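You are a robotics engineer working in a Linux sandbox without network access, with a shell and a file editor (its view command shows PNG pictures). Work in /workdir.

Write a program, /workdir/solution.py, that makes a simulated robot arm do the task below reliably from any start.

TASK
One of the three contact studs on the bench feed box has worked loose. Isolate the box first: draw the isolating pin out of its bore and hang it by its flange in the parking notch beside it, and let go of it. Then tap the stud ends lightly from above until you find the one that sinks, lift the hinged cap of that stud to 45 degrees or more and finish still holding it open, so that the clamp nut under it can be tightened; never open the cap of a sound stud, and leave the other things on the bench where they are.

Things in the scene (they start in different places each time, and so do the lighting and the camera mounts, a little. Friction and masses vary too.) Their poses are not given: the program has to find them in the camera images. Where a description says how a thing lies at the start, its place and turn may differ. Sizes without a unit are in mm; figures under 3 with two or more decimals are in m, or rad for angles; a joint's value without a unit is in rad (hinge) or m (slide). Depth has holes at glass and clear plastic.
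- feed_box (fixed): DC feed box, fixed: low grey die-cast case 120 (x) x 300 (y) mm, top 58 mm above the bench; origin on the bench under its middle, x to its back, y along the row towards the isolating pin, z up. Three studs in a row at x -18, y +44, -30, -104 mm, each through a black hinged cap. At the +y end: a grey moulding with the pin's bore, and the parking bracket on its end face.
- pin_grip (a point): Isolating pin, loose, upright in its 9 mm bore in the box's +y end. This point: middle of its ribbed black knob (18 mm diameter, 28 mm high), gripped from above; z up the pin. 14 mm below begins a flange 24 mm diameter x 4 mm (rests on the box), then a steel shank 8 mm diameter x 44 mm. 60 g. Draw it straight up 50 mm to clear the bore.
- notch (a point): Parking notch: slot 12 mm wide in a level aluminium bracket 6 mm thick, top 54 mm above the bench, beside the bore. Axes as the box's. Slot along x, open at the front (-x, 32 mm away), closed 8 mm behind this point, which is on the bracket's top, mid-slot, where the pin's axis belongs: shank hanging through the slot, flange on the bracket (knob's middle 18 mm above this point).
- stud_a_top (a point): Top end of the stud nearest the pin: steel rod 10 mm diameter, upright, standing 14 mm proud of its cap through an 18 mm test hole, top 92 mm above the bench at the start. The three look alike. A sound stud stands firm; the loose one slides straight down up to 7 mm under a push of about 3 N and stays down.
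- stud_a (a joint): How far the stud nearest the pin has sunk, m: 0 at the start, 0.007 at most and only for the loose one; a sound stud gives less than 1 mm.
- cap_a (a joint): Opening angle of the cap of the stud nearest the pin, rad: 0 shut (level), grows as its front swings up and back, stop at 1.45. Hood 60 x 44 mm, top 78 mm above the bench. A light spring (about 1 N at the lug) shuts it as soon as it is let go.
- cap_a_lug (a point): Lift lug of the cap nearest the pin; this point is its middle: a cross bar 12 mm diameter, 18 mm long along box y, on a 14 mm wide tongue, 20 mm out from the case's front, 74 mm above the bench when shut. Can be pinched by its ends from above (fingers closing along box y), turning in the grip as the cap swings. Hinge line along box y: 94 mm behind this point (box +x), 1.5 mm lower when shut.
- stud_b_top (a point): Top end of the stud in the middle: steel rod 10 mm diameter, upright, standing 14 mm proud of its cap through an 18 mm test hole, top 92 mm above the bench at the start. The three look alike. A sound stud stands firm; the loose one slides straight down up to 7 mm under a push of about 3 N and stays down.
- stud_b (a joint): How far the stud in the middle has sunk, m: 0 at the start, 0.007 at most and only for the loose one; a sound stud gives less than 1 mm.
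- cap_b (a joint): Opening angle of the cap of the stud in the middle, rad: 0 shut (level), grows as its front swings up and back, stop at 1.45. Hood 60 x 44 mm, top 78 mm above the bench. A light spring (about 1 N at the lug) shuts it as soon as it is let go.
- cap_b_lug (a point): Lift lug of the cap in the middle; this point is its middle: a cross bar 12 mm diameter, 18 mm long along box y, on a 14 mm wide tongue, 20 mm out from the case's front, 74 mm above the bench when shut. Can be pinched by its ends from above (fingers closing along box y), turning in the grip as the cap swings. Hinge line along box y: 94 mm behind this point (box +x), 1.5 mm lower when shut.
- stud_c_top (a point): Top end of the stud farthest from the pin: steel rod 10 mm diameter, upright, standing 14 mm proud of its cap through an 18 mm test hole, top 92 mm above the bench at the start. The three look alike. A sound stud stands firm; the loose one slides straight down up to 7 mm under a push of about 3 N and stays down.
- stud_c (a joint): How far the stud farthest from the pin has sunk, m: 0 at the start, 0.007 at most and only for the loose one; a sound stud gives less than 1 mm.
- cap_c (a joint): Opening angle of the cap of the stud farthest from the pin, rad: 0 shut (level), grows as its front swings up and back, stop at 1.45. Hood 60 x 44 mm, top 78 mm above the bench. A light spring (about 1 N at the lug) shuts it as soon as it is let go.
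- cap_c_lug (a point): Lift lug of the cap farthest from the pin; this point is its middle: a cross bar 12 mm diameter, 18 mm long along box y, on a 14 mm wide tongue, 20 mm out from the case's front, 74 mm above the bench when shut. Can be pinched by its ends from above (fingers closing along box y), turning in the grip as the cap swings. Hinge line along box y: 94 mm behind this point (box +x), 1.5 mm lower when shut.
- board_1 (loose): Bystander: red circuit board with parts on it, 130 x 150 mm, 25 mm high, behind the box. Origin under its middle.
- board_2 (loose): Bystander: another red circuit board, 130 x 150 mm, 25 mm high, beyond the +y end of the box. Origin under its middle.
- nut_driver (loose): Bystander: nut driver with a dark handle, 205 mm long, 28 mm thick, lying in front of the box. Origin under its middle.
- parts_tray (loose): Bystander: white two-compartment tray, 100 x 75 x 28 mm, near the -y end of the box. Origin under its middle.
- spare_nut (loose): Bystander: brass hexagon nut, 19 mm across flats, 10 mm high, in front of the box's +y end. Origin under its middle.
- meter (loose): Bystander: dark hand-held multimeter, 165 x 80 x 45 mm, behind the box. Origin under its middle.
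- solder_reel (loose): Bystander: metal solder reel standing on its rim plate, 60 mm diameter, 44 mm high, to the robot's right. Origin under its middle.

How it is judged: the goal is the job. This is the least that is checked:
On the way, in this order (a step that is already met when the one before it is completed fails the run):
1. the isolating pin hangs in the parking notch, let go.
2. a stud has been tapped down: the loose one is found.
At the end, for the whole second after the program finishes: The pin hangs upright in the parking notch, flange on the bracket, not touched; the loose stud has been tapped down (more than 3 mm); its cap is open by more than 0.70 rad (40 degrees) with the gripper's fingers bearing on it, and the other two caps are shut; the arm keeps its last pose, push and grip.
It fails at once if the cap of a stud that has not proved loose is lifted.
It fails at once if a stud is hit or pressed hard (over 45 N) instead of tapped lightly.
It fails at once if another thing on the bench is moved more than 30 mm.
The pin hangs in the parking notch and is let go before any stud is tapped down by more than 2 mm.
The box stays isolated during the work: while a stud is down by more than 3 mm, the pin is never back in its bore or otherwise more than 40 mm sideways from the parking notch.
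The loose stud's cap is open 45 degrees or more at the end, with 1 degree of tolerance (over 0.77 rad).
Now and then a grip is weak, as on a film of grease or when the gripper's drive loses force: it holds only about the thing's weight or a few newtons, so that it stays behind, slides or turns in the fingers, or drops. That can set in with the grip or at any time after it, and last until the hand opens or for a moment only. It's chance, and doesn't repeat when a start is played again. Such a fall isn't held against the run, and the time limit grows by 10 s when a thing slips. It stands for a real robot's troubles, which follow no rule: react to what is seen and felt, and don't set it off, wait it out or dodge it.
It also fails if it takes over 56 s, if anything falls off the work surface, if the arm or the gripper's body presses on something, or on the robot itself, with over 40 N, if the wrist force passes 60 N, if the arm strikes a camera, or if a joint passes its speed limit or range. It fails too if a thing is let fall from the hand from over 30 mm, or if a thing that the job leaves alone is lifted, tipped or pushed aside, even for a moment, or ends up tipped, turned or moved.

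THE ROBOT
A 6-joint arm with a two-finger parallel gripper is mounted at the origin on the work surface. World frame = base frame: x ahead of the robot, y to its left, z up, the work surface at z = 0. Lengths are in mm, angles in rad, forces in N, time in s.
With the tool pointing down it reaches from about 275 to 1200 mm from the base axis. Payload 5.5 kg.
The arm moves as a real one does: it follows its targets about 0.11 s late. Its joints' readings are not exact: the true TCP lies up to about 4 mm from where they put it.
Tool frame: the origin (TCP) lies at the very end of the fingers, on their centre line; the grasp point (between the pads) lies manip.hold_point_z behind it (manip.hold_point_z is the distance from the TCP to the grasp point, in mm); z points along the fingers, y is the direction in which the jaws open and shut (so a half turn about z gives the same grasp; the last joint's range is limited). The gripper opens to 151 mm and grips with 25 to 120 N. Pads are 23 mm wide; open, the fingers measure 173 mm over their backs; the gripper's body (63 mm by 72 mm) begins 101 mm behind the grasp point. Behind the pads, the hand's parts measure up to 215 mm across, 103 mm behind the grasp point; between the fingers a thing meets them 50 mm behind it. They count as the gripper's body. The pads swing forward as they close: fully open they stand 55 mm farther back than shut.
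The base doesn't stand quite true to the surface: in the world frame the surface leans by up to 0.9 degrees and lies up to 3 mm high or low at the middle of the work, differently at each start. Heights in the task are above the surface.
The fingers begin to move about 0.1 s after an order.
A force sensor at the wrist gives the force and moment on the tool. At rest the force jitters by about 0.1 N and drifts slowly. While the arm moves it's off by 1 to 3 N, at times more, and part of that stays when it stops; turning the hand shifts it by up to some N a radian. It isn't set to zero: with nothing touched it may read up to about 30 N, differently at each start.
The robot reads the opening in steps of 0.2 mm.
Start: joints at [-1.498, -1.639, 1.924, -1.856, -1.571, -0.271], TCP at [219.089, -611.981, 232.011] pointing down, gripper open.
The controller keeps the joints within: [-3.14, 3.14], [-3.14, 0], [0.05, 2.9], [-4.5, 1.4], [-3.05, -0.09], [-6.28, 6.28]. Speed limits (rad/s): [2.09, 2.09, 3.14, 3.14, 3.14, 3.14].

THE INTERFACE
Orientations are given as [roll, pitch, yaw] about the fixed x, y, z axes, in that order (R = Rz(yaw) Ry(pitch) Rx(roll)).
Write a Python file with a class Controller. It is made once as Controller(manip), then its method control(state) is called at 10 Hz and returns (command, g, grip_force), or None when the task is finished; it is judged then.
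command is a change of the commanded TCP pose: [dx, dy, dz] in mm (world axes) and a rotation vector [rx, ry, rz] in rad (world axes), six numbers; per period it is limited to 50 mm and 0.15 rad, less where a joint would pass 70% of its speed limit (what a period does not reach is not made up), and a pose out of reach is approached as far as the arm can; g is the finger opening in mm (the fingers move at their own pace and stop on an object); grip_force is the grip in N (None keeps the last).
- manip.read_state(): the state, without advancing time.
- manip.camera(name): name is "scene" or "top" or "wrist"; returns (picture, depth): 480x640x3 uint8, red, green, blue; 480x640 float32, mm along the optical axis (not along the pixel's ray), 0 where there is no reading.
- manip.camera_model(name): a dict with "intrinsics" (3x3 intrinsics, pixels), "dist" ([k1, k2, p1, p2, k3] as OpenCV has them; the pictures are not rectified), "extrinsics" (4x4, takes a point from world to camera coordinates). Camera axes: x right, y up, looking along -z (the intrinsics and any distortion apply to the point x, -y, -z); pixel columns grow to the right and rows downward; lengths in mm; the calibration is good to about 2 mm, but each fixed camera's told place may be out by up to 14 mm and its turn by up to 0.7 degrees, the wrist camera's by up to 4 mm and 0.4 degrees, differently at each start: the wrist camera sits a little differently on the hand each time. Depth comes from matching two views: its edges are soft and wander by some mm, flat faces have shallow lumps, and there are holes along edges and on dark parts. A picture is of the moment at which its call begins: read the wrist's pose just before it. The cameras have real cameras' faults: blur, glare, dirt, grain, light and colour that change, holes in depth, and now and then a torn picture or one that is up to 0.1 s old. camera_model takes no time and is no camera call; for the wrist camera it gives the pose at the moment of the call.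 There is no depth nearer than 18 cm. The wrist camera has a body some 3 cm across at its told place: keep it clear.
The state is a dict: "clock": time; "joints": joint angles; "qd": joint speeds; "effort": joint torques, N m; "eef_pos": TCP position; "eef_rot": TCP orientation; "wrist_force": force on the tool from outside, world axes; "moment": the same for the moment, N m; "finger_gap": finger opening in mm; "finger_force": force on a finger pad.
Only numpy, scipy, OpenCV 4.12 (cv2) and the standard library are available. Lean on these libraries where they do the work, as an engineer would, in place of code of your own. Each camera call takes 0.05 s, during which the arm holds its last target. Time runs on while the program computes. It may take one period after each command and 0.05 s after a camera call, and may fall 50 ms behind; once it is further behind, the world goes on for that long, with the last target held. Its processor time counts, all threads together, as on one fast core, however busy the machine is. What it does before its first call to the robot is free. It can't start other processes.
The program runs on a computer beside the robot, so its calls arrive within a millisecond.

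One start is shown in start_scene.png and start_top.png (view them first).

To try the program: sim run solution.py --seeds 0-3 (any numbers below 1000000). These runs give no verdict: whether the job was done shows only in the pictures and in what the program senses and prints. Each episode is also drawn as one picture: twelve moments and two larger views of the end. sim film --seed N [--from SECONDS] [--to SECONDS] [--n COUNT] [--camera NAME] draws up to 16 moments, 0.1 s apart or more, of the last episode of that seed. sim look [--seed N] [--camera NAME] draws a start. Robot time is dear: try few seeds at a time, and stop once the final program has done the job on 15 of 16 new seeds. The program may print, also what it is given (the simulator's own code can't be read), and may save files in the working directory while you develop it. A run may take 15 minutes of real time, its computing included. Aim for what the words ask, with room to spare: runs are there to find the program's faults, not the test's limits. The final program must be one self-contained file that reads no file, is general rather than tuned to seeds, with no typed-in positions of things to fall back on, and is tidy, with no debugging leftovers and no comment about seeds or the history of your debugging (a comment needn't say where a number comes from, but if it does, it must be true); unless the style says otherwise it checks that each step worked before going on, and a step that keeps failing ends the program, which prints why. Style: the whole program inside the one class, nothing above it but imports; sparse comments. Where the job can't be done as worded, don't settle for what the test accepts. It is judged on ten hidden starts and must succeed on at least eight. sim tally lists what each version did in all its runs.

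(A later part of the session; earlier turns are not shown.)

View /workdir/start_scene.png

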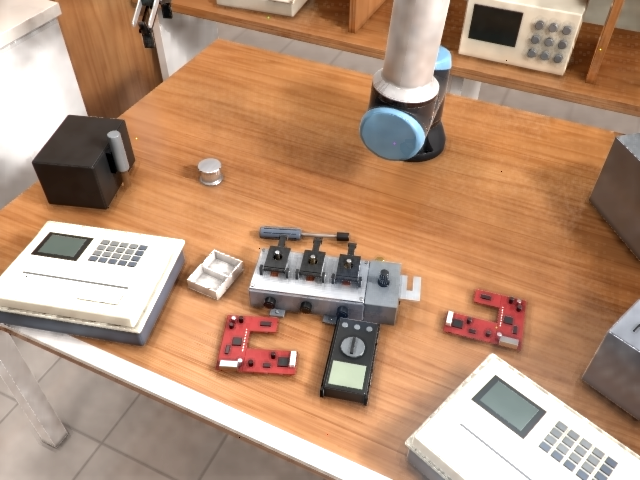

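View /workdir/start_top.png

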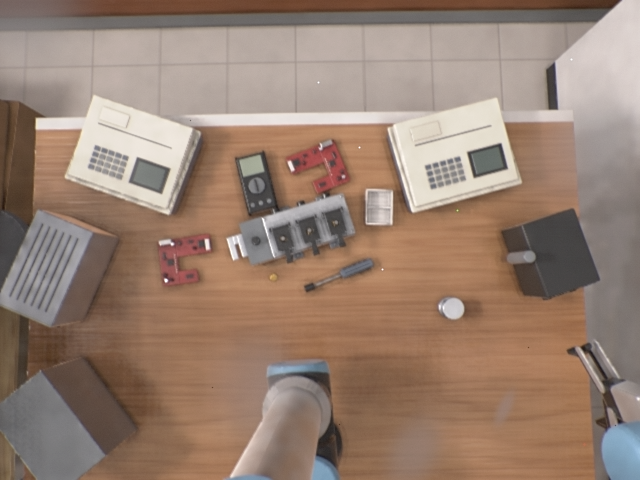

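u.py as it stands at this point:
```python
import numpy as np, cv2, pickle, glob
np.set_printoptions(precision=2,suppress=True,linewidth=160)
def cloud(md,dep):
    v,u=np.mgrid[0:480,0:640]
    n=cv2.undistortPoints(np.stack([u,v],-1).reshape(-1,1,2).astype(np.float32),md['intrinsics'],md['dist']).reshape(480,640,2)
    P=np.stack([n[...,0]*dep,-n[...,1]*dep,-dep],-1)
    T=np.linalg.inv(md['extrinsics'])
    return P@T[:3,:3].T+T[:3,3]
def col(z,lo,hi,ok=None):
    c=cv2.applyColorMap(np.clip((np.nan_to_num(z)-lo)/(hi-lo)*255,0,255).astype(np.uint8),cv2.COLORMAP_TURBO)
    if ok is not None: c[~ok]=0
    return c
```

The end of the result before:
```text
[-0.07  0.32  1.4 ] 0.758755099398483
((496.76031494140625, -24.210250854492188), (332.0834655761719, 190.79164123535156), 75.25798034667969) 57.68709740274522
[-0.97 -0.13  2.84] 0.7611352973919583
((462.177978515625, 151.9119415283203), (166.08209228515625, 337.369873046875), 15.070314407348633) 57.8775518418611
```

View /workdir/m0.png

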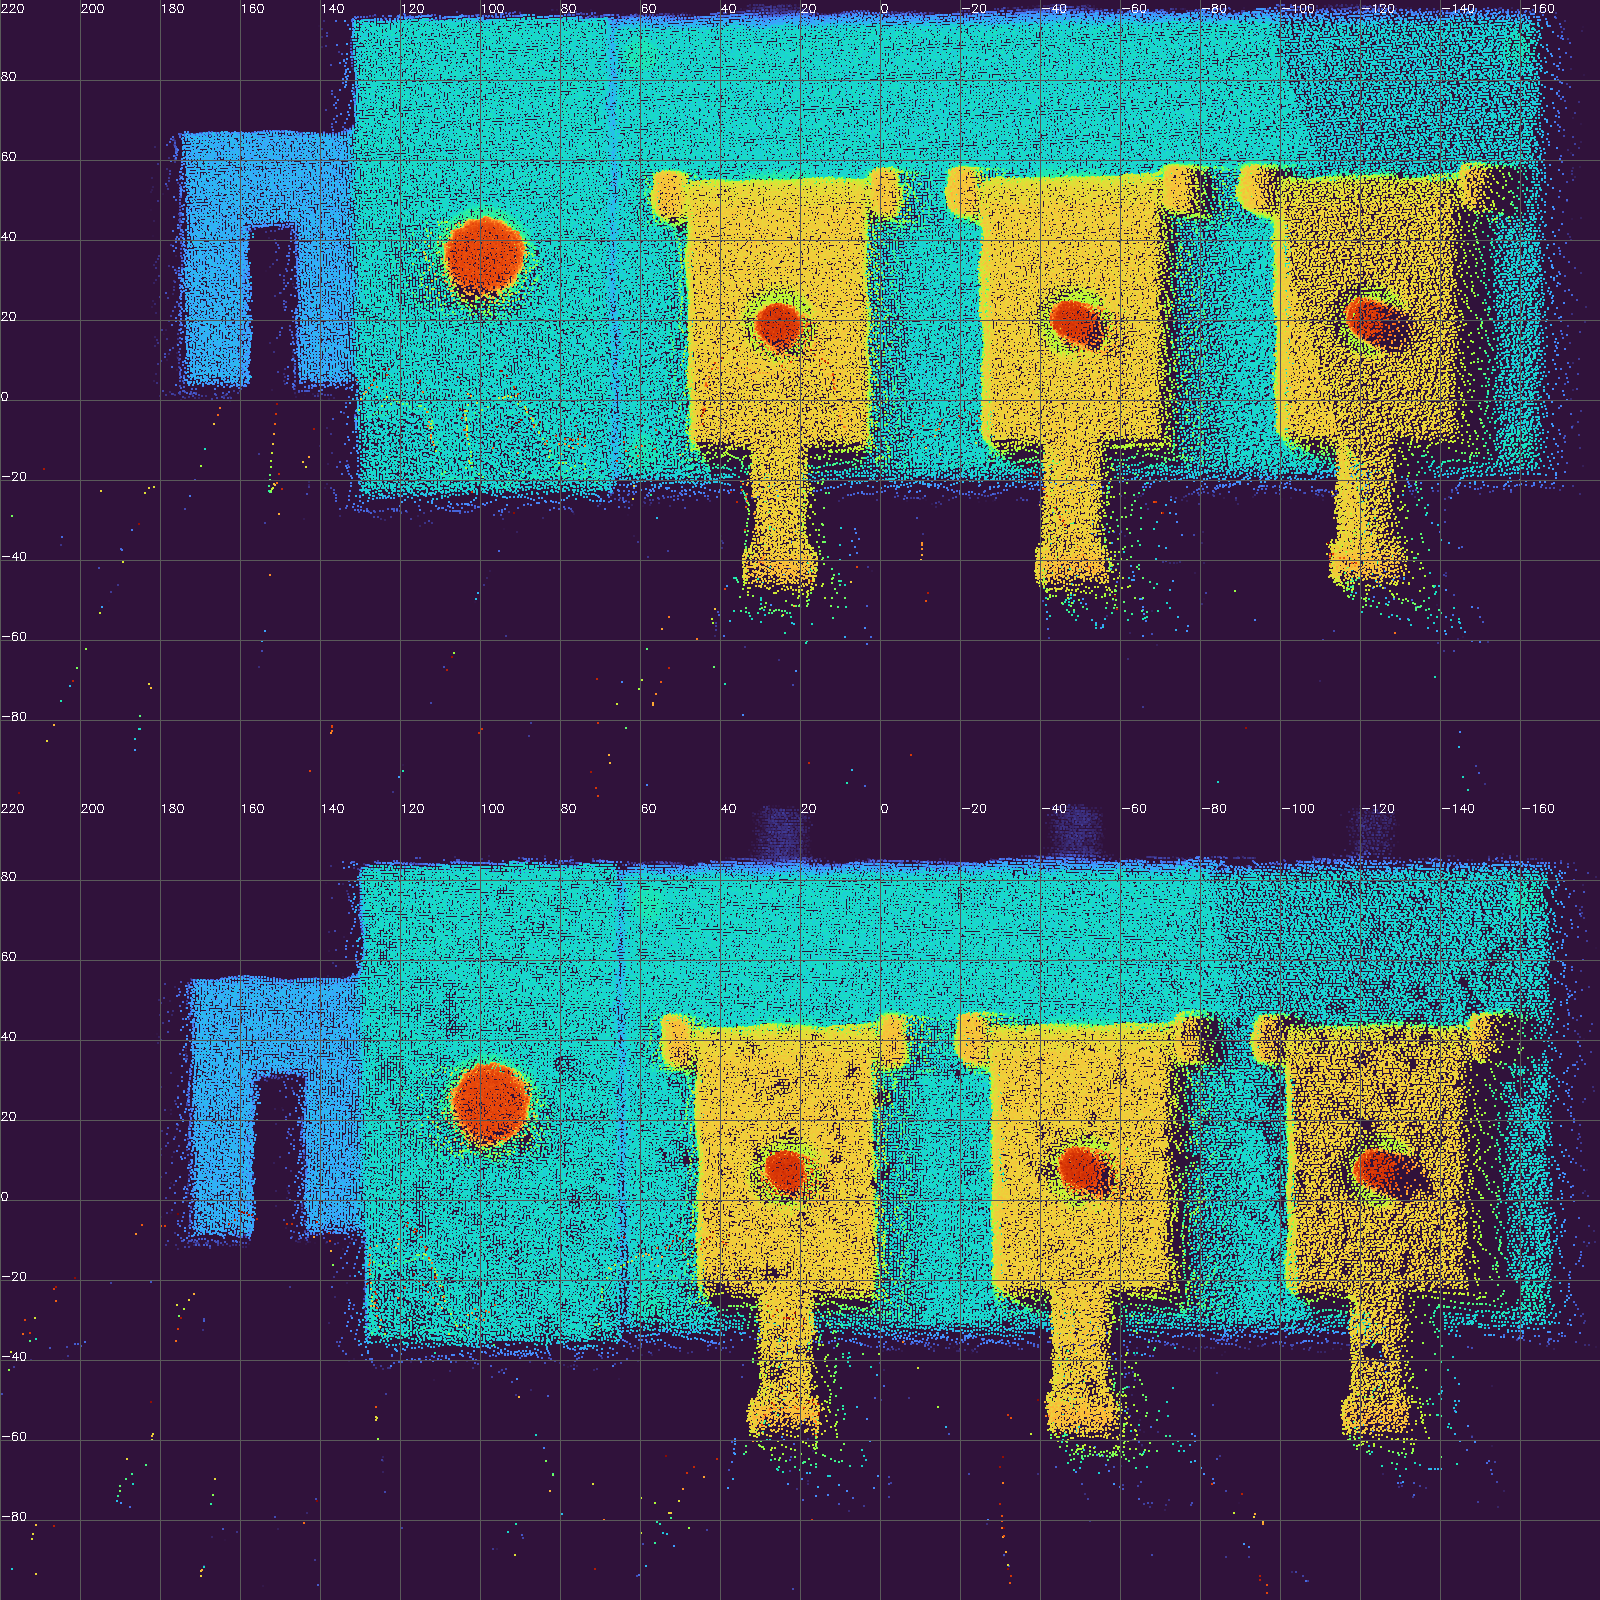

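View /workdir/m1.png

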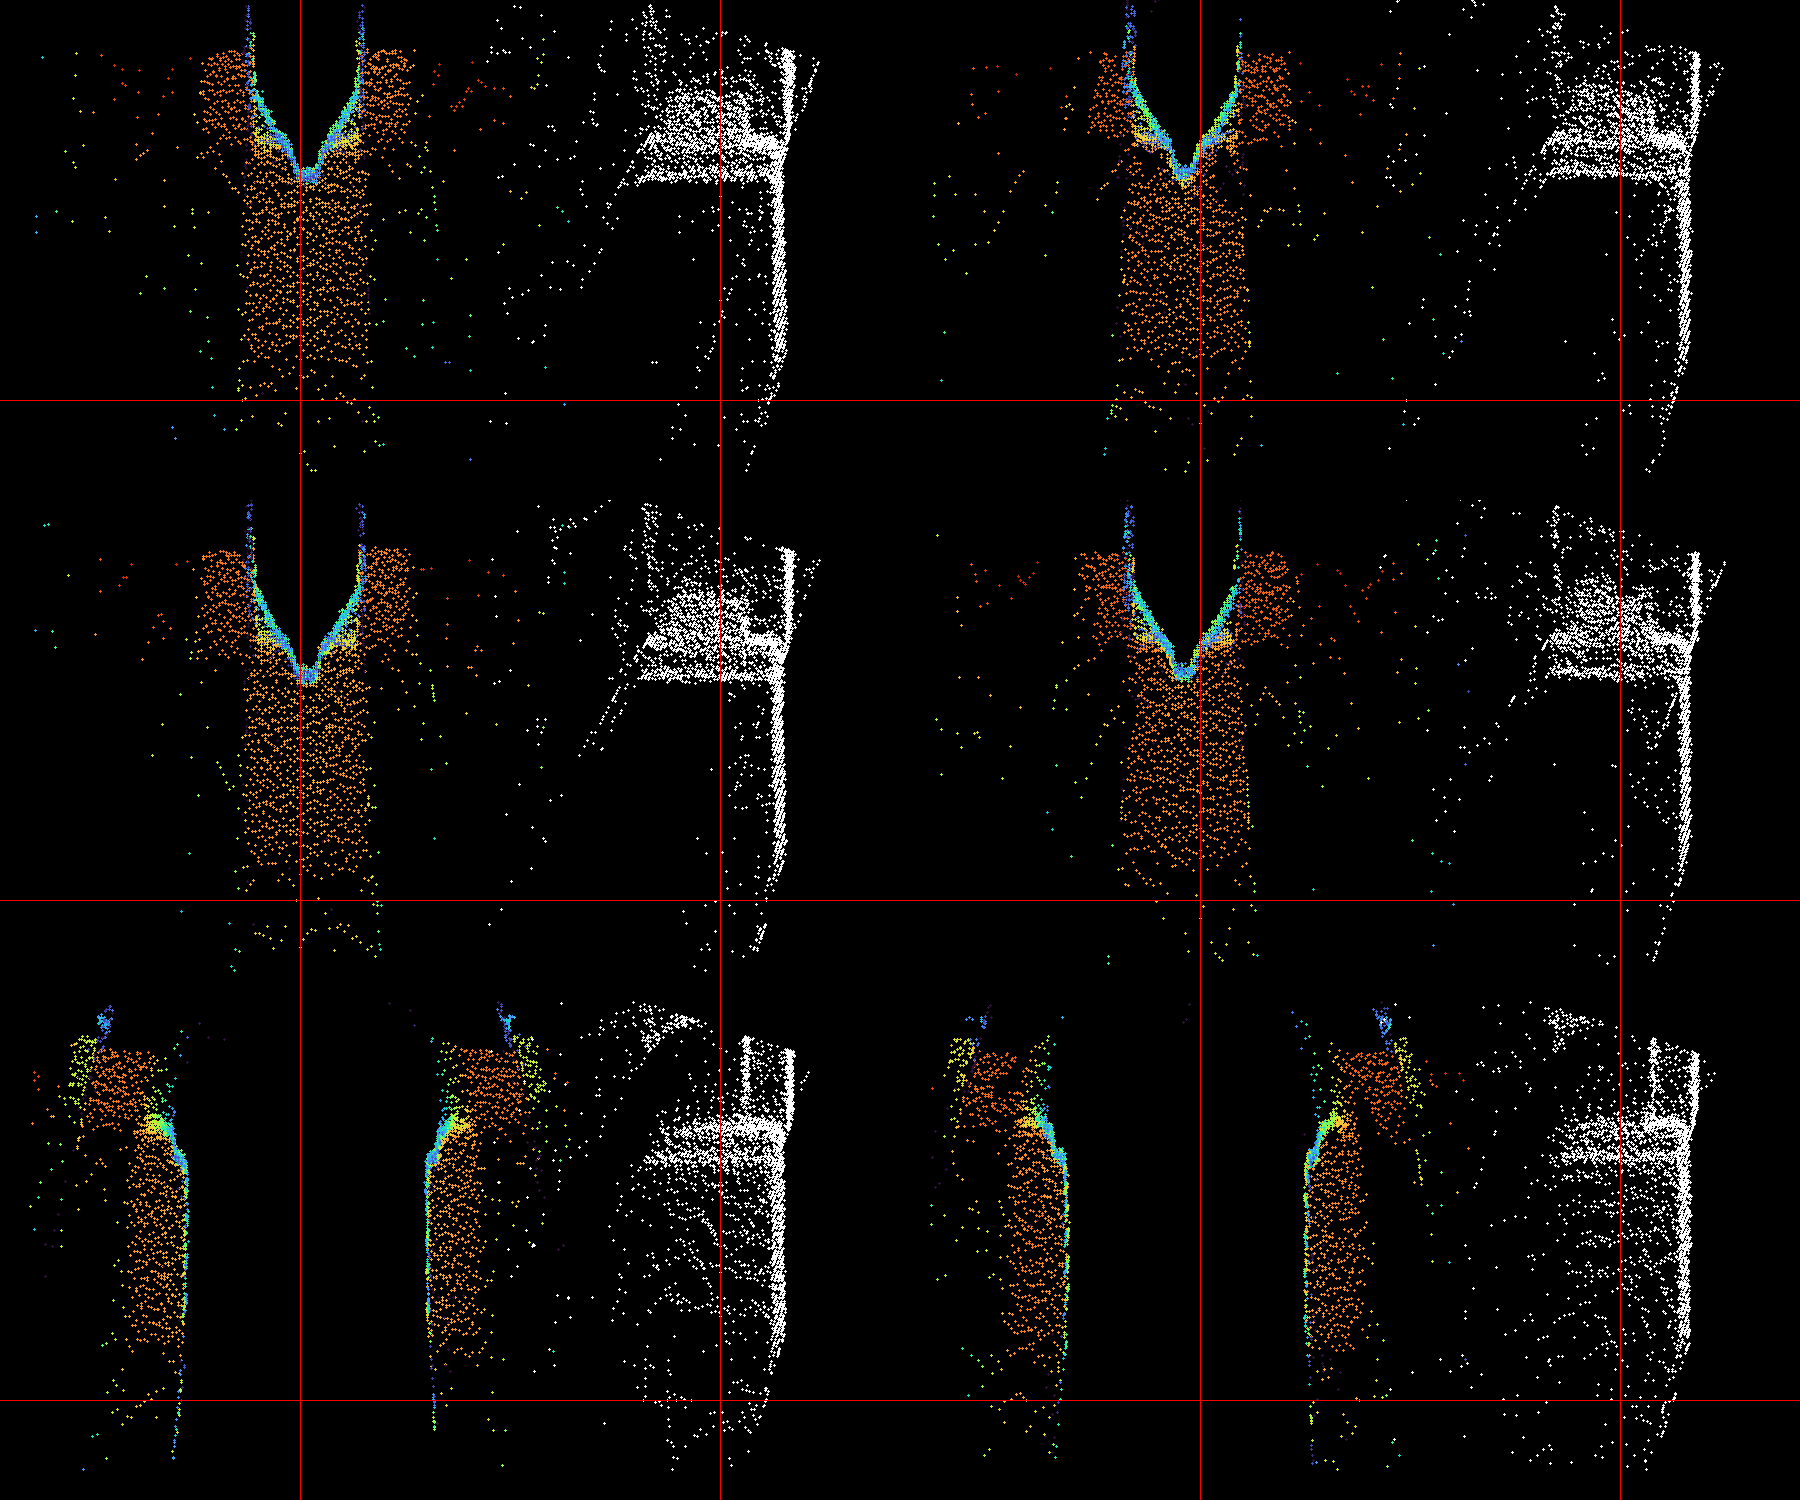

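```bash
cd /workdir; cat > solution.py <<'E'
import cv2
import numpy as np
from scipy.optimize import least_squares
from scipy.spatial.transform import Rotation


class Controller:
    """Parks the isolating pin, taps the studs and holds the loose stud's cap open."""

    class Failure(Exception):
        pass

    # Geometry in the feed box's own frame, mm.
    BORE = np.array([0.0, 118.0, 58.0])
    NOTCH = np.array([0.0, 171.0, 54.0])
    STUD_X, STUD_YS, STUD_TOP = -18.0, (44.0, -30.0, -104.0), 92.0
    LUG_X, LUG_Z, HINGE_X, HINGE_Z = -80.0, 74.0, 14.0, 72.5
    # Level faces: height -> rectangles (x0, x1, y0, y1).
    FACES = {
        54.0: [(-32, 32, 150, 165), (-32, 32, 177, 192), (8, 32, 150, 192)],
        58.0: [(-60, 60, 85, 150), (-57.5, 57.5, -144, 90)],
        78.0: [r for y in STUD_YS for r in ((-48, 19, y - 22, y + 22), (-80, -40, y - 7, y + 7),
                                            (-85, -75, y - 9, y + 9), (8, 21, y - 30, y + 30))],
    }
    KNOB_TOP = 32.0       # above the flange's underside
    PIN_GRIP = 9.0        # fingertips above the flange's underside
    PIN_LIFT = 50.0
    LUG_GRIP = 13.0       # fingertips below the lug's middle
    CAP_ANGLE = 1.0
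    FINGER_SIDE, FINGER_CROTCH = 10.5, -37.3   # landmarks on the shut fingers, tool x and z
    DOWN = np.diag([1.0, -1.0, -1.0])
    TRIES = 4

    def __init__(self, manip):
        self.manip = manip
        self.rays = {}
        self.gap, self.grip = 0.0, 25.0
        self.eye_error = np.zeros(3)
        self.box_pos, self.box_rot = np.zeros(3), np.eye(3)
        self.job = self.run()

    def control(self, state):
        self.state = state
        try:
            return next(self.job, None)
        except self.Failure as why:
            print(f"stopped at {state['clock']:.1f} s: {why}")
            return None

    def run(self):
        self.sync()
        yield from self.find_box()
        yield from self.park_pin()
        stud_y = yield from self.find_loose_stud()
        yield from self.open_cap(stud_y)

    # ---- motion ----

    def to_box(self, points):
        return (points - self.box_pos) @ self.box_rot

    def tcp(self):
        return self.to_box(self.state["eef_pos"])

    def target(self):
        return self.to_box(self.cmd_pos)

    def force(self):
        return self.state["wrist_force"] @ self.box_rot

    def sync(self):
        self.cmd_pos = np.array(self.state["eef_pos"], float)
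        self.cmd_rot = Rotation.from_euler("xyz", self.state["eef_rot"])

    def step(self, point, turn=(0.0, 0.0, 0.0)):
        world = self.box_pos + self.box_rot @ point
        command = np.r_[world - self.cmd_pos, turn]
        self.cmd_pos = world
        self.cmd_rot = Rotation.from_rotvec(turn) * self.cmd_rot
        yield command, self.gap, self.grip

    def wait(self, periods):
        for _ in range(periods):
            yield from self.step(self.target())

    def move(self, point, speed=150.0, settle=0, rot=None):
        """Smooth straight move in the box frame; the hand ends square to the box unless rot is given."""
        start, point = self.target(), np.asarray(point, float)
        rot = self.box_rot @ (self.DOWN if rot is None else rot)
        turn = (Rotation.from_matrix(rot) * self.cmd_rot.inv()).as_rotvec()
        length = np.linalg.norm(point - start)
        seconds = max(length / speed, np.sqrt(length / 200.0), np.linalg.norm(turn) / 0.7, 0.1)
        shares = 0.5 - 0.5 * np.cos(np.linspace(0, np.pi, int(np.ceil(10 * seconds)) + 1))
        for before, share in zip(shares, shares[1:]):
            yield from self.step(start + share * (point - start), turn * (share - before))
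        yield from self.wait(settle)

    def set_gap(self, gap, grip=25.0):
        self.gap, self.grip = gap, grip
        yield from self.wait(2)
        for _ in range(15):
            before = self.state["finger_gap"]
            yield from self.wait(1)
            if abs(self.state["finger_gap"] - before) < 0.3:
                return

    def tare(self):
        readings = []
        for _ in range(2):
            yield from self.wait(1)
            readings.append(self.force())
        return np.mean(readings, axis=0)

    def give_way(self, zero, slack=3.0):
        """A small displacement that eases any load beyond the sensor's own error."""
        load = self.force() - zero
        return np.clip(0.02 * (load - np.clip(load, -slack, slack)), -0.5, 0.5)

    def pinch(self, grip):
        """Close on a thing that cannot move sideways and centre on it; returns the force zero."""
        zero = yield from self.tare()
        yield from self.set_gap(0.0, grip)
        for _ in range(8):
            shift = self.give_way(zero) * [1, 1, 0]
            if np.abs(shift).max() < 0.02:
                break
            yield from self.step(self.target() + shift)
        return zero

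    def press(self, floor, limit, pace):
        """Creep down until the load passes the limit; returns that height, or None at the floor."""
        zero = yield from self.tare()
        idle = 0
        while idle < 3:
            if self.force()[2] - zero[2] > limit:
                return self.tcp()[2]
            x, y, z = self.target()
            idle += z <= floor + 1e-6
            yield from self.step(np.array([x, y, max(floor, z - pace)]))
        return None

    # ---- vision ----

    def cloud(self, name):
        model = self.manip.camera_model(name)
        depth = self.manip.camera(name)[1]
        if name not in self.rays:
            pixels = np.mgrid[0:480, 0:640][::-1].reshape(2, -1).T.astype(np.float32)
            plane = cv2.undistortPoints(pixels[:, None], model["intrinsics"], model["dist"])[:, 0]
            self.rays[name] = np.c_[plane[:, 0], -plane[:, 1], -np.ones(len(plane))].astype(np.float32)
        seen = np.flatnonzero(depth > 0)
        pose = np.linalg.inv(model["extrinsics"])
        points = (self.rays[name][seen] * depth.ravel()[seen, None]) @ pose[:3, :3].T + pose[:3, 3]
        return points - self.cmd_rot.apply(self.eye_error) if name == "wrist" else points

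    def look(self):
        return self.to_box(self.cloud("wrist"))

    def calibrate_eye(self, points):
        """Find the wrist camera's offset from where it sees the shut fingers."""
        points = points[np.linalg.norm(points - self.state["eef_pos"], axis=1) < 60]
        x, y, z = ((points - self.state["eef_pos"]) @ self.cmd_rot.as_matrix()).T
        side = (z > -31) & (z < -13) & (np.abs(y) < 20) & (x > 3) & (x < 18)
        if side.sum() < 60:
            return None
        side &= np.abs(x - np.median(x[side])) < 1.5
        dx, dy = np.median(x[side]) - self.FINGER_SIDE, np.percentile(y[side], [4, 96]).mean()
        crotch = (np.abs(y - dy) < 1.5) & (np.abs(x - dx) < 7) & (np.abs(z - self.FINGER_CROTCH) < 8)
        if crotch.sum() < 10:
            return None
        return np.array([dx, dy, np.median(z[crotch]) - self.FINGER_CROTCH])

    @staticmethod
    def bench_frame(points):
        points = points[::7]
        rows = np.c_[points[:, :2], np.ones(len(points))]
        height = points[:, 2] - np.median(points[np.abs(points[:, 2]) < 40, 2])
        for band in (15, 8, 5, 4):
            near = np.abs(height) < band
            plane = np.linalg.lstsq(rows[near], points[near, 2], rcond=None)[0]
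            height = points[:, 2] - rows @ plane
        return np.array([0, 0, plane[2]]), Rotation.from_rotvec([plane[1], -plane[0], 0]).as_matrix()

    @staticmethod
    def outside(xy, rectangles):
        """Signed distance from a union of rectangles."""
        r = np.array(rectangles, float)
        dx = np.maximum(r[:, 0] - xy[:, :1], xy[:, :1] - r[:, 1])
        dy = np.maximum(r[:, 2] - xy[:, 1:], xy[:, 1:] - r[:, 3])
        return (np.hypot(np.maximum(dx, 0), np.maximum(dy, 0)) + np.minimum(np.maximum(dx, dy), 0)).min(axis=1)

    @staticmethod
    def unplace(xy, pose):
        c, s = np.cos(pose[2]), np.sin(pose[2])
        return (xy - pose[:2]) @ np.array([[c, -s], [s, c]])

    def match_box(self, points, yaws, cell):
        """Match the box's height classes to a height map; returns the agreement and (x, y, yaw)."""
        half = int(225 / cell)
        corner = points[:, :2].min(axis=0) - half * cell
        index = np.round((points[:, :2] - corner) / cell).astype(int)
        shape = tuple(index.max(axis=0) + half + 1)
        flat = np.ravel_multi_index(index.T, shape)
        count = np.bincount(flat, minlength=np.prod(shape))
        height = np.bincount(flat, points[:, 2], len(count)) / np.maximum(count, 1)
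        found = np.where(count > 0, np.digitize(height, [46, 68, 96]), -1).reshape(shape)
        found = (found[..., None] == np.arange(3)).astype(np.float32)
        model = np.full((2 * half + 1,) * 2, -1, np.float32)
        grid = (np.indices(model.shape).reshape(2, -1).T - half) * cell
        distance = {z: self.outside(grid, r).reshape(model.shape) for z, r in self.FACES.items()}
        model[np.min(list(distance.values()), axis=0) < 22] = 0
        for z, d in distance.items():
            model[d <= 0] = 1 if z < 68 else 2
        model = (model[..., None] == np.arange(3)).astype(np.float32)
        model /= 3 * model.sum(axis=(0, 1))
        best = (0.0, None)
        for yaw in yaws:
            spin = cv2.getRotationMatrix2D((half, half), np.degrees(yaw), 1.0)
            score = cv2.matchTemplate(found, cv2.warpAffine(model, spin, model.shape[:2]), cv2.TM_CCORR)
            _, value, _, (col, row) = cv2.minMaxLoc(score)
            if value > best[0]:
                best = (value, np.r_[corner + (np.array([row, col]) + half) * cell, yaw])
        return best

    def refine_box(self, points, pose):
        """Centre the model's level faces on the points that lie at their heights."""
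        levels = {z: points[np.abs(points[:, 2] - z) < 1.7, :2] for z in self.FACES}
        for reach in (7.0, 2.5):
            rims = {z: xy[np.abs(self.outside(self.unplace(xy, pose), self.FACES[z])) < reach]
                    for z, xy in levels.items()}
            rims = {z: xy[::1 + len(xy) // 1500] for z, xy in rims.items()}

            def overhang(p):
                return np.concatenate([np.maximum(self.outside(self.unplace(xy, p), self.FACES[z]) + 1.2, 0)
                                       for z, xy in rims.items()])

            pose = least_squares(overhang, pose, x_scale=[1, 1, 0.01], loss="soft_l1", max_nfev=12).x
        return pose

    def locate_box(self, points, fine):
        x, y = points[:, 0], points[:, 1]
        if fine:
            near = np.hypot(x - self.box_pos[0], y - self.box_pos[1]) < 280
            yaws = np.arctan2(self.box_rot[1, 0], self.box_rot[0, 0]) + np.radians(np.arange(-8, 9, 2))
        else:
            near = (x > 250) & (x < 950) & (np.abs(y) < 500)
            yaws = np.radians(np.arange(-60, 61, 4))
        points = points[near & (points[:, 2] > -45) & (points[:, 2] < (108 if fine else 250))]
        if len(points) < 10000:
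            return False
        origin, lean = self.bench_frame(points)
        points = (points - origin) @ lean
        agreement, pose = self.match_box(points, yaws, 4.0 if fine else 6.0)
        if agreement < 0.55:
            return False
        if fine:
            pose = self.refine_box(points, pose)
        self.box_pos = origin + lean @ np.r_[pose[:2], 0]
        self.box_rot = lean @ Rotation.from_euler("z", pose[2]).as_matrix()
        return True

    @staticmethod
    def top_face(points, centre, radius, low, high, least=25):
        """Middle of the highest level face in a vertical cylinder, or None."""
        points = points[(points[:, 2] > low) & (points[:, 2] < high)]
        points = points[np.linalg.norm(points[:, :2] - centre[:2], axis=1) < radius]
        if len(points) < least:
            return None
        top = np.sort(points[:, 2])[-least // 2]
        face = points[points[:, 2] > top - 2.5]
        return np.r_[np.percentile(face[:, :2], [8, 92], axis=0).mean(axis=0), np.median(face[:, 2])]

    # ---- the job ----

    def find_box(self):
        for name in ("top", "scene") * 2:
            if self.locate_box(self.cloud(name), fine=False):
                break
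            yield from self.wait(1)
        else:
            raise self.Failure("the fixed cameras do not show the feed box")
        yield from self.move([-70, 60, 215], speed=300)
        yield from self.move([-70, 60, 130], settle=4)
        self.sync()
        for _ in range(self.TRIES):
            points = np.vstack([self.cloud("wrist") for _ in range(2)])
            error = self.calibrate_eye(points)
            if error is not None and self.locate_box(points - self.cmd_rot.apply(error), fine=True):
                self.eye_error = error
                return
            yield from self.move(self.target() + [-5, -10, 3], settle=3)
        raise self.Failure("the wrist camera does not show the feed box and the fingers")

    def find_knob(self):
        """Top of the pin's knob, if the pin stands in the bore or hangs in the notch."""
        for _ in range(2):
            points = self.look()
            for seat, radius in ((self.NOTCH - [10, 0, 0], 30), (self.BORE, 16)):
                top = seat[2] + self.KNOB_TOP
                knob = self.top_face(points, seat, radius, top - 6, top + 8, least=60)
                if knob is not None:
                    return knob
            yield from self.wait(1)
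        return None

    def held_knob(self):
        """Height of the knob's top above the fingertips, or None."""
        points = self.look() - self.tcp()
        knob = self.top_face(points[np.abs(points[:, 1]) < 5], np.zeros(2), 16, -12, 32)
        return None if knob is None else knob[2]

    def holding(self):
        return 16.0 < self.state["finger_gap"] < 21.0

    def park_pin(self):
        for attempt in range(self.TRIES + 1):
            knob = yield from self.find_knob()
            if knob is None:
                raise self.Failure("the pin is neither in its bore nor in the notch")
            if np.all(np.abs(knob - self.NOTCH - [0, 0, self.KNOB_TOP]) < [5, 4, 2.5]):
                return
            if attempt < self.TRIES:
                yield from self.carry_pin(knob)
                yield from self.set_gap(32.0)
                yield from self.move(np.r_[self.target()[:2], max(self.target()[2], 108)])
                yield from self.move([-40, 150, 122], settle=3)
        raise self.Failure("the pin would not hang in the notch")

    def carry_pin(self, knob):
        in_bore = abs(knob[1] - self.BORE[1]) < 15
        seat = self.BORE if in_bore else np.r_[knob[:2], self.NOTCH[2]]
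        self.gap = 40.0
        yield from self.move(np.r_[seat[:2], 106])
        yield from self.move(seat + [0, 0, self.PIN_GRIP], speed=80, settle=1)
        zero = yield from self.pinch(40.0)
        if not self.holding():
            return
        goal = self.NOTCH + (self.target() - seat)
        sag = 0.0
        if in_bore:
            for rise in np.diff(0.5 - 0.5 * np.cos(np.linspace(0, np.pi, 13))) * self.PIN_LIFT:
                yield from self.step(self.target() + self.give_way(zero) * [1, 1, 0] + [0, 0, rise])
            yield from self.wait(2)
            top = self.held_knob()
            if top is None or not self.holding():
                return
            sag = self.KNOB_TOP - self.PIN_GRIP - top
            if sag > 3:
                yield from self.move(self.target() - [0, 0, self.PIN_LIFT - sag - 3], speed=60, settle=1)
                return
            goal[:2] = self.NOTCH[:2] + (self.target() - seat)[:2]
        else:
            yield from self.move(self.target() + [0, 0, 3])
        yield from self.move(np.r_[goal[:2], self.target()[2]], speed=60, settle=1)
        yield from self.press(goal[2] + 32, 5.0, 2.5)
        yield from self.move(goal + [0, 0, 4], speed=50)
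        yield from self.press(goal[2] - 3, 3.0, 0.6)

    def stud_height(self, y):
        """Height of a stud's end above its cap, or None."""
        points = self.look()
        stud = self.top_face(points, np.array([self.STUD_X, y]), 7, 81, 98, least=16)
        cap = points[(np.abs(points[:, 0] - self.STUD_X) < 22) & (np.abs(points[:, 1] - y) < 18), 2]
        cap = cap[np.abs(cap - 78) < 4]
        return None if stud is None or len(cap) < 50 else stud[2] - np.median(cap)

    def find_loose_stud(self):
        self.gap = 0.0
        for y in self.STUD_YS * 2:
            yield from self.move([self.STUD_X, y, self.STUD_TOP + 16])
            yield from self.move([self.STUD_X, y, self.STUD_TOP + 3.5], settle=1)
            stop = yield from self.press(self.STUD_TOP - 11, 6.5, 0.5)
            yield from self.move([self.STUD_X, y, self.STUD_TOP + 16])
            if stop is not None and stop > self.STUD_TOP - 2.5:
                continue
            yield from self.move([self.LUG_X, y, self.STUD_TOP + 16], settle=3)
            for _ in range(self.TRIES):
                proud = self.stud_height(y)
                if proud is not None:
                    break
                yield from self.wait(1)
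            if proud is not None and proud < 9.5:
                return y
        raise self.Failure("no stud sank under a tap")

    def cap_angle(self, y):
        """Opening angle of a cap from the top of its hood, or None."""
        points = self.look()
        points = points[(np.abs(np.abs(points[:, 1] - y) - 15) < 5) & (points[:, 2] > 70)]
        ahead, up = self.HINGE_X - points[:, 0], points[:, 2] - self.HINGE_Z
        radius = np.hypot(ahead, up)
        hood = (radius > 20) & (radius < 55) & (ahead > -5)
        if hood.sum() < 50:
            return None
        return np.median(np.arctan2(up[hood], ahead[hood]) - np.arcsin((78 - self.HINGE_Z) / radius[hood]))

    def swing_cap(self, start, end, zero):
        """Carry the pinched lug along its arc; stops early if it leaves the fingers."""
        arm = np.array([self.LUG_X - self.HINGE_X, 0, self.LUG_Z - self.HINGE_Z])
        angles = start + (end - start) * (0.5 - 0.5 * np.cos(np.linspace(0, np.pi, 24)))
        lug = Rotation.from_euler("y", angles).apply(arm)
        for shift in np.diff(lug, axis=0):
            yield from self.step(self.target() + shift + self.give_way(zero))
            if not self.holding():
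                return

    def open_cap(self, y):
        for _ in range(self.TRIES):
            self.gap = 36.0
            yield from self.move([self.LUG_X, y, 100])
            yield from self.move([self.LUG_X, y, self.LUG_Z - self.LUG_GRIP], speed=80, settle=1)
            zero = yield from self.pinch(25.0)
            if self.holding():
                yield from self.swing_cap(0.0, self.CAP_ANGLE, zero)
                yield from self.wait(3)
                angle = self.cap_angle(y)
                if self.holding() and angle is not None and angle > self.CAP_ANGLE - 0.1:
                    print(f"done: the stud at y = {y:.0f} mm is loose, its cap held at {np.degrees(angle):.0f} degrees")
                    return
                if self.holding():
                    yield from self.swing_cap(self.CAP_ANGLE, 0.05, zero)
            yield from self.set_gap(36.0)
            yield from self.move(np.r_[self.target()[:2], max(self.target()[2], 108)])
        raise self.Failure("the cap would not stay open in the fingers")
E
cat > off.py <<'E'
from u import *
import time, solution
from scipy import ndimage as ni
class M:
    def camera_model(s,n): return s.d[2]
    def camera(s,n): return s.d[3],s.d[4]
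out=[]
for f in sorted(glob.glob('d/q_*')):
    D=pickle.load(open(f,'rb')); m=M(); c=solution.Controller(m)
    mb=c.match_box
    def w(*a):
        r=mb(*a); print('   match',r); return r
    c.match_box=w
    for d in (D[1],D[0],D[4],D[5],D[7]):
        m.d=d; c.state=d[1]; c.sync(); t=time.process_time()
        P=c.cloud(d[0]); t1=time.process_time()
        ok=c.locate_box(P,d[0]=='wrist')
        print(d[0],ok,c.box_pos,np.degrees(solution.Rotation.from_matrix(c.box_rot).as_euler('xyz')),'t %.3f %.3f'%(t1-t,time.process_time()-t1))
        if d[0]=='wrist':
            B=c.look()
            print('   eye',c.calibrate_eye(P),'knob',c.top_face(B,c.BORE,16,84,98,60),[c.top_face(B,np.array([-18,y]),7,81,98,16) for y in c.STUD_YS],[c.stud_height(y) for y in c.STUD_YS],c.cap_angle(44))
            if d is D[5] or d is D[7]:
                H=np.zeros((700,1600)); k=(B[:,2]<100)&(B[:,0]<74)&(B[:,0]>-99)&(B[:,1]<220)&(B[:,1]>-179)
                np.maximum.at(H,((300-B[k,0]*4).astype(int),(880-B[k,1]*4).astype(int)),B[k,2])
                im=col(ni.maximum_filter(H,3),40,100)
                for R in c.FACES.values():
                    for x0,x1,y0,y1 in R: cv2.rectangle(im,(int(880-y0*4),int(300-x0*4)),(int(880-y1*4),int(300-x1*4)),(255,255,255))
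                out.append(im)
cv2.imwrite('m.png',np.vstack(out[:2]+out[2:3]))
E
OMP_NUM_THREADS=1 python3 off.py
```

View /workdir/m.png

```text
   match (0.7461796998977661, array([520.  , -38.12,  -0.28]))
scene True [520.   -38.13 -12.33] [  1.18   0.21 -16.  ] t 0.131 0.276
   match (0.8764224052429199, array([543.99, -44.12,  -0.21]))
top True [543.97 -44.15   4.63] [  0.79  -0.28 -12.  ] t 0.089 0.256
   match (0.7697851657867432, array([525.17, -52.09,  -0.24]))
wrist True [527.92 -51.49   1.3 ] [  0.24   0.16 -14.4 ] t 0.064 0.260
   eye [-0.56  0.87 -0.15] knob [ -0.02 117.17  89.19] [array([-17.46,  44.36,  91.26]), array([-17.32, -29.2 ,  90.93]), array([ -17.06, -102.55,   91.06])] [np.float64(13.784794341475816), np.float64(13.687719519007743), np.float64(13.774921889493442)] -0.01247335930060331
   match (0.6888784766197205, array([527.99, -49.78,  -0.25]))
wrist True [528.47 -50.46   1.54] [  0.26   0.12 -14.4 ] t 0.014 0.207
   eye [-0.59  1.07 -0.06] knob [  0.16 117.55  89.28] [array([-17.62,  43.78,  91.31]), array([-17.4 , -29.44,  91.25]), None] [np.float64(13.745951210268288), np.float64(13.80245726450066), None] -0.010574462736870016
   match (0.8436042070388794, array([526.06, -50.29,  -0.25]))
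wrist True [527.32 -51.61   0.76] [  0.24   0.13 -14.32] t 0.031 0.329
   eye None knob [  0.34 117.05  89.17] [array([-17.32,  43.93,  91.12]), array([-17.48, -29.6 ,  91.02]), array([ -17.03, -102.06,   90.8 ])] [np.float64(13.781905762238168), np.float64(13.832693956982354), np.float64(13.633443645889301)] -0.018158485295191
   match (0.7612097263336182, array([493.41, 135.99,   0.28]))
scene True [493.38 136.01 -10.55] [ 0.45  0.52 16.  ] t 0.091 0.266
   match (0.8479233384132385, array([480.14, 159.9 ,   0.28]))
top True [480.1  159.93  -2.12] [ 0.79  0.7  16.  ] t 0.070 0.305
   match (0.7970267534255981, array([488.87, 136.02,   0.28]))
wrist True [490.44 138.35   2.45] [ 0.09  0.98 15.48] t 0.063 0.251
   eye [ 0.41 -2.42 -0.48] knob [  0.05 117.45  89.52] [array([-17.97,  44.31,  91.44]), array([-17.51, -29.12,  91.53]), array([ -17.57, -103.47,   91.39])] [np.float64(13.794289762837764), np.float64(13.979445538977103), np.float64(13.820010003090559)] -0.007348940070524612
   match (0.6514589786529541, array([491.95, 136.55,   0.27]))
wrist True [491.21 139.14   2.33] [ 0.11  0.96 15.48] t 0.014 0.199
   eye [ 0.39 -2.18 -0.57] knob [  0.17 118.22  89.53] [array([-17.77,  44.16,  91.48]), array([-17.97, -29.56,  91.51]), None] [np.float64(13.634308400745553), np.float64(13.785185045836542), None] -0.003492399882451508
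   match (0.8383978605270386, array([490.71, 139.17,   0.27]))
wrist True [489.89 138.24   2.46] [ 0.06  0.87 15.4 ] t 0.022 0.242
   eye [-0.5  18.7  -3.23] knob [ -0.19 116.74  89.5 ] [array([-17.63,  44.49,  91.38]), array([-17.63, -29.35,  91.32]), array([ -17.4 , -102.8 ,   91.27])] [np.float64(13.894493907111993), np.float64(14.029758866889509), np.float64(14.01027319745971)] -0.013015112174049603
```

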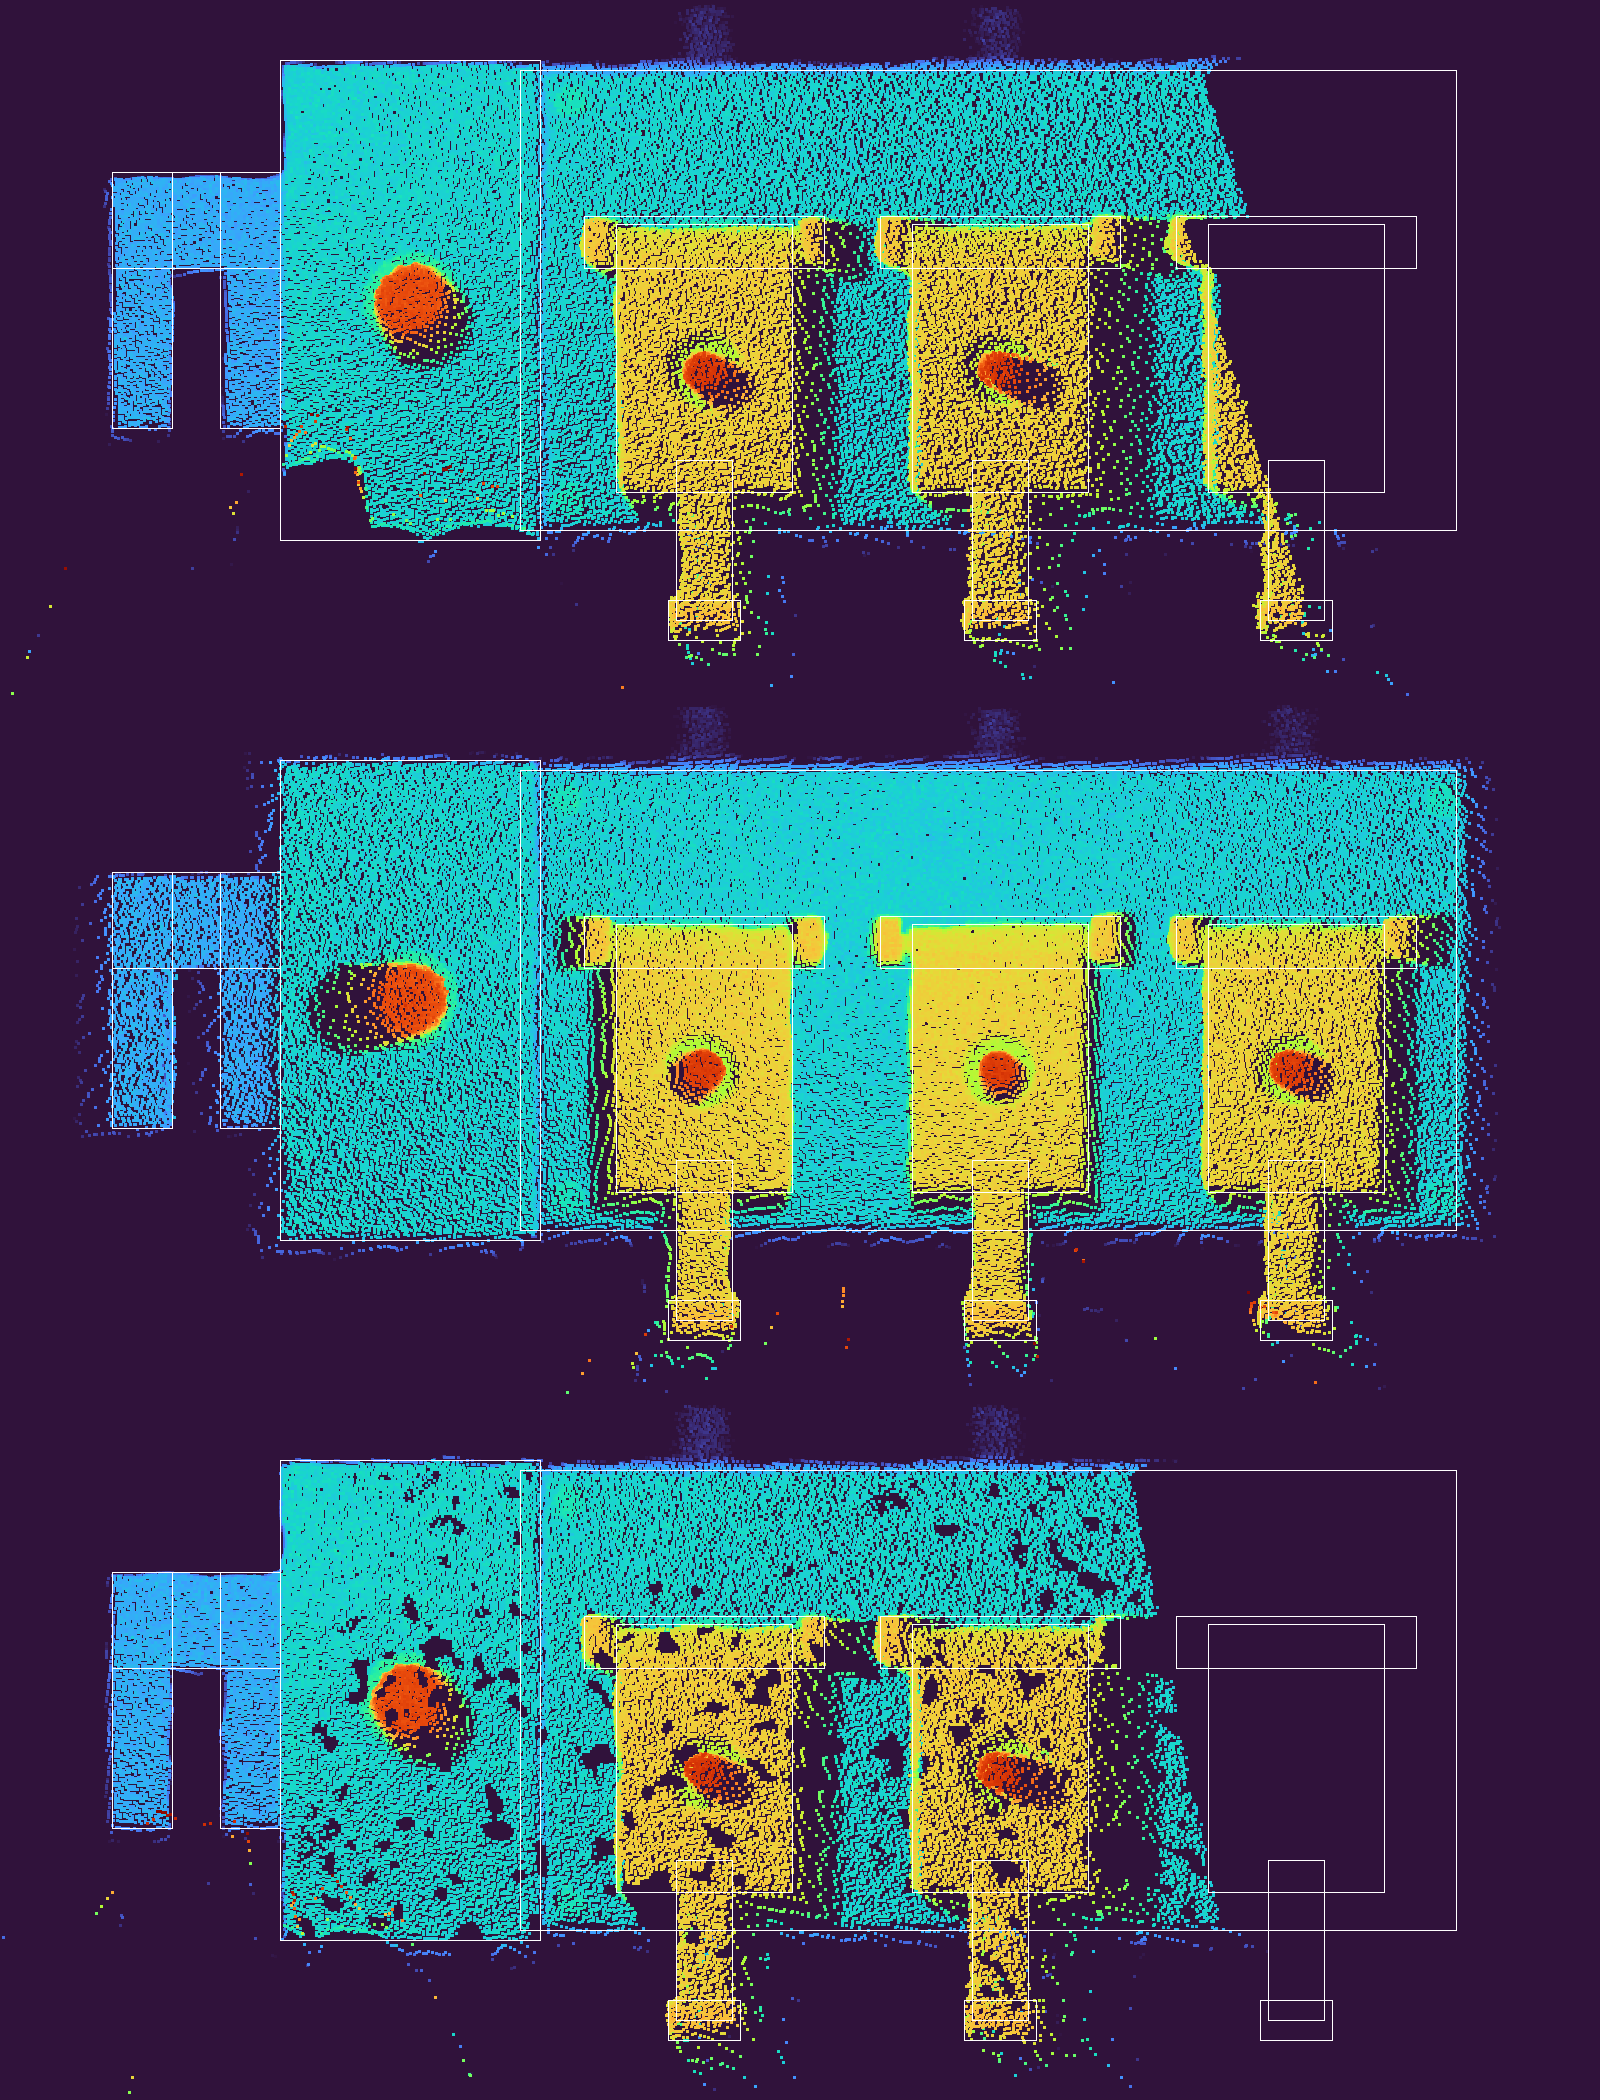

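```bash
cd /workdir; python3 - <<'E'
s=open('solution.py').read()
s=s.replace("[0.0, 171.0, 54.0]","[0.0, 170.6, 54.0]")
s=s.replace("""            pose = self.refine_box(points, pose)
""","""            pose = self.refine_box(points, pose)
            origin[2] += np.median(points[np.abs(points[:, 2] - 78) < 2.5, 2]) - 78
""")
open('solution.py','w').write(s)
E
cat > tail.py <<'E'

import pickle, time, inspect
Base=Controller
class Controller(Base):
    def __init__(s,m):
        np.set_printoptions(precision=2,suppress=True,linewidth=160)
        s.L=[]; s.P=[]; s.id=int(time.time()*100)%10**8
        cam=m.camera
        class M:
            camera_model=staticmethod(m.camera_model)
            read_state=staticmethod(m.read_state)
            def camera(_,n):
                md=m.camera_model(n); r=cam(n); s.P.append((n,s.state,md,r[0],r[1],s.box_pos,s.box_rot,s.eye_error)); return r
        super().__init__(M())
        for n in VERB:
            if hasattr(s,n): s.wrap(n)
    def wrap(s,n):
        f=getattr(s,n)
        def say(r): print('%.1f'%s.state['clock'],n,np.round(r,2) if isinstance(r,(float,np.ndarray)) else r,'| tcp',s.tcp(),'gap %.1f'%s.state['finger_gap'])
        def g(*a,**k):
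            r=yield from f(*a,**k); say(r); return r
        def h(*a,**k):
            r=f(*a,**k); say(r); return r
        setattr(s,n,g if inspect.isgeneratorfunction(f) else h)
    def control(s,st):
        r=super().control(st)
        g=s.job; names=[]
        while g is not None and hasattr(g,'gi_code'):
            if g.gi_code.co_name not in('g','run','step'): names.append(g.gi_code.co_name)
            g=g.gi_yieldfrom
        s.L.append((st['clock'],s.tcp(),s.target(),s.force(),st['moment']@s.box_rot,st['finger_gap'],st['finger_force'],'/'.join(names)))
        if r is None:
            pickle.dump((s.L,s.P),open('d/r_%d.pkl'%s.id,'wb')); print('log',s.id)
        return r
VERB='calibrate_eye find_knob held_knob pinch press stud_height cap_angle swing_cap find_lying_pin pin_pose'.split()
E
cat > go.sh <<'E'
cat solution.py tail.py > dev.py; sim run dev.py --seeds $1
E
cat > lg.py <<'E'
from u import *
import sys
L,P=pickle.load(open('d/r_%s.pkl'%sys.argv[1],'rb'))
a,b=float(sys.argv[2]),float(sys.argv[3])
for t,p,c,f,m,g,ff,n in L:
    if a<=t<=b: print('%.2f'%t,p.round(1),'c',c.round(1),'F',f.round(1),'M',m,'g %.1f %.1f'%(g,ff),n)
E
sh go.sh 1
```

```text
seed 1: ran (20.98 s, 0.18 s of it while the program computed)
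  peaks (forces smoothed over 0.04 s; joint_speed as a share of its limit): {'wrist_N': 9.91, 'joint_speed': 0.59}
  printed:
    4.1 calibrate_eye [ 0.43 -2.3  -0.81] | tcp [-70.01  60.   130.  ] gap 0.0
    4.1 find_knob [ -0.   116.85  90.05] | tcp [-74.64  83.17 127.08] gap 0.0
    6.2 pinch [ 0.78 -1.45 -1.93] | tcp [  0.22 117.89  67.36] gap 15.1
    8.0 find_knob [  1.05 118.39  90.25] | tcp [-39.95 150.   122.04] gap 32.0
    10.2 pinch [ 0.98 -1.23 -1.83] | tcp [  0.15 117.81  67.34] gap 15.1
    12.0 find_knob [  1.39 117.97  90.16] | tcp [-39.99 149.99 122.03] gap 32.0
    14.1 pinch [ 1.04 -1.41 -1.7 ] | tcp [  0.18 117.8   67.33] gap 15.1
    15.9 find_knob [  1.01 117.93  90.12] | tcp [-39.98 150.01 122.02] gap 32.0
    17.8 pinch [ 0.83 -1.28 -1.79] | tcp [  0.22 117.79  67.27] gap 15.1
    19.6 find_knob [  1.43 118.18  90.26] | tcp [-39.98 150.03 122.04] gap 32.0
    stopped at 19.6 s: the pin would not hang in the notch
    log 21839077
seed 1 drawn, picture: /workdir/pics/film_4_1.png
1 run
```

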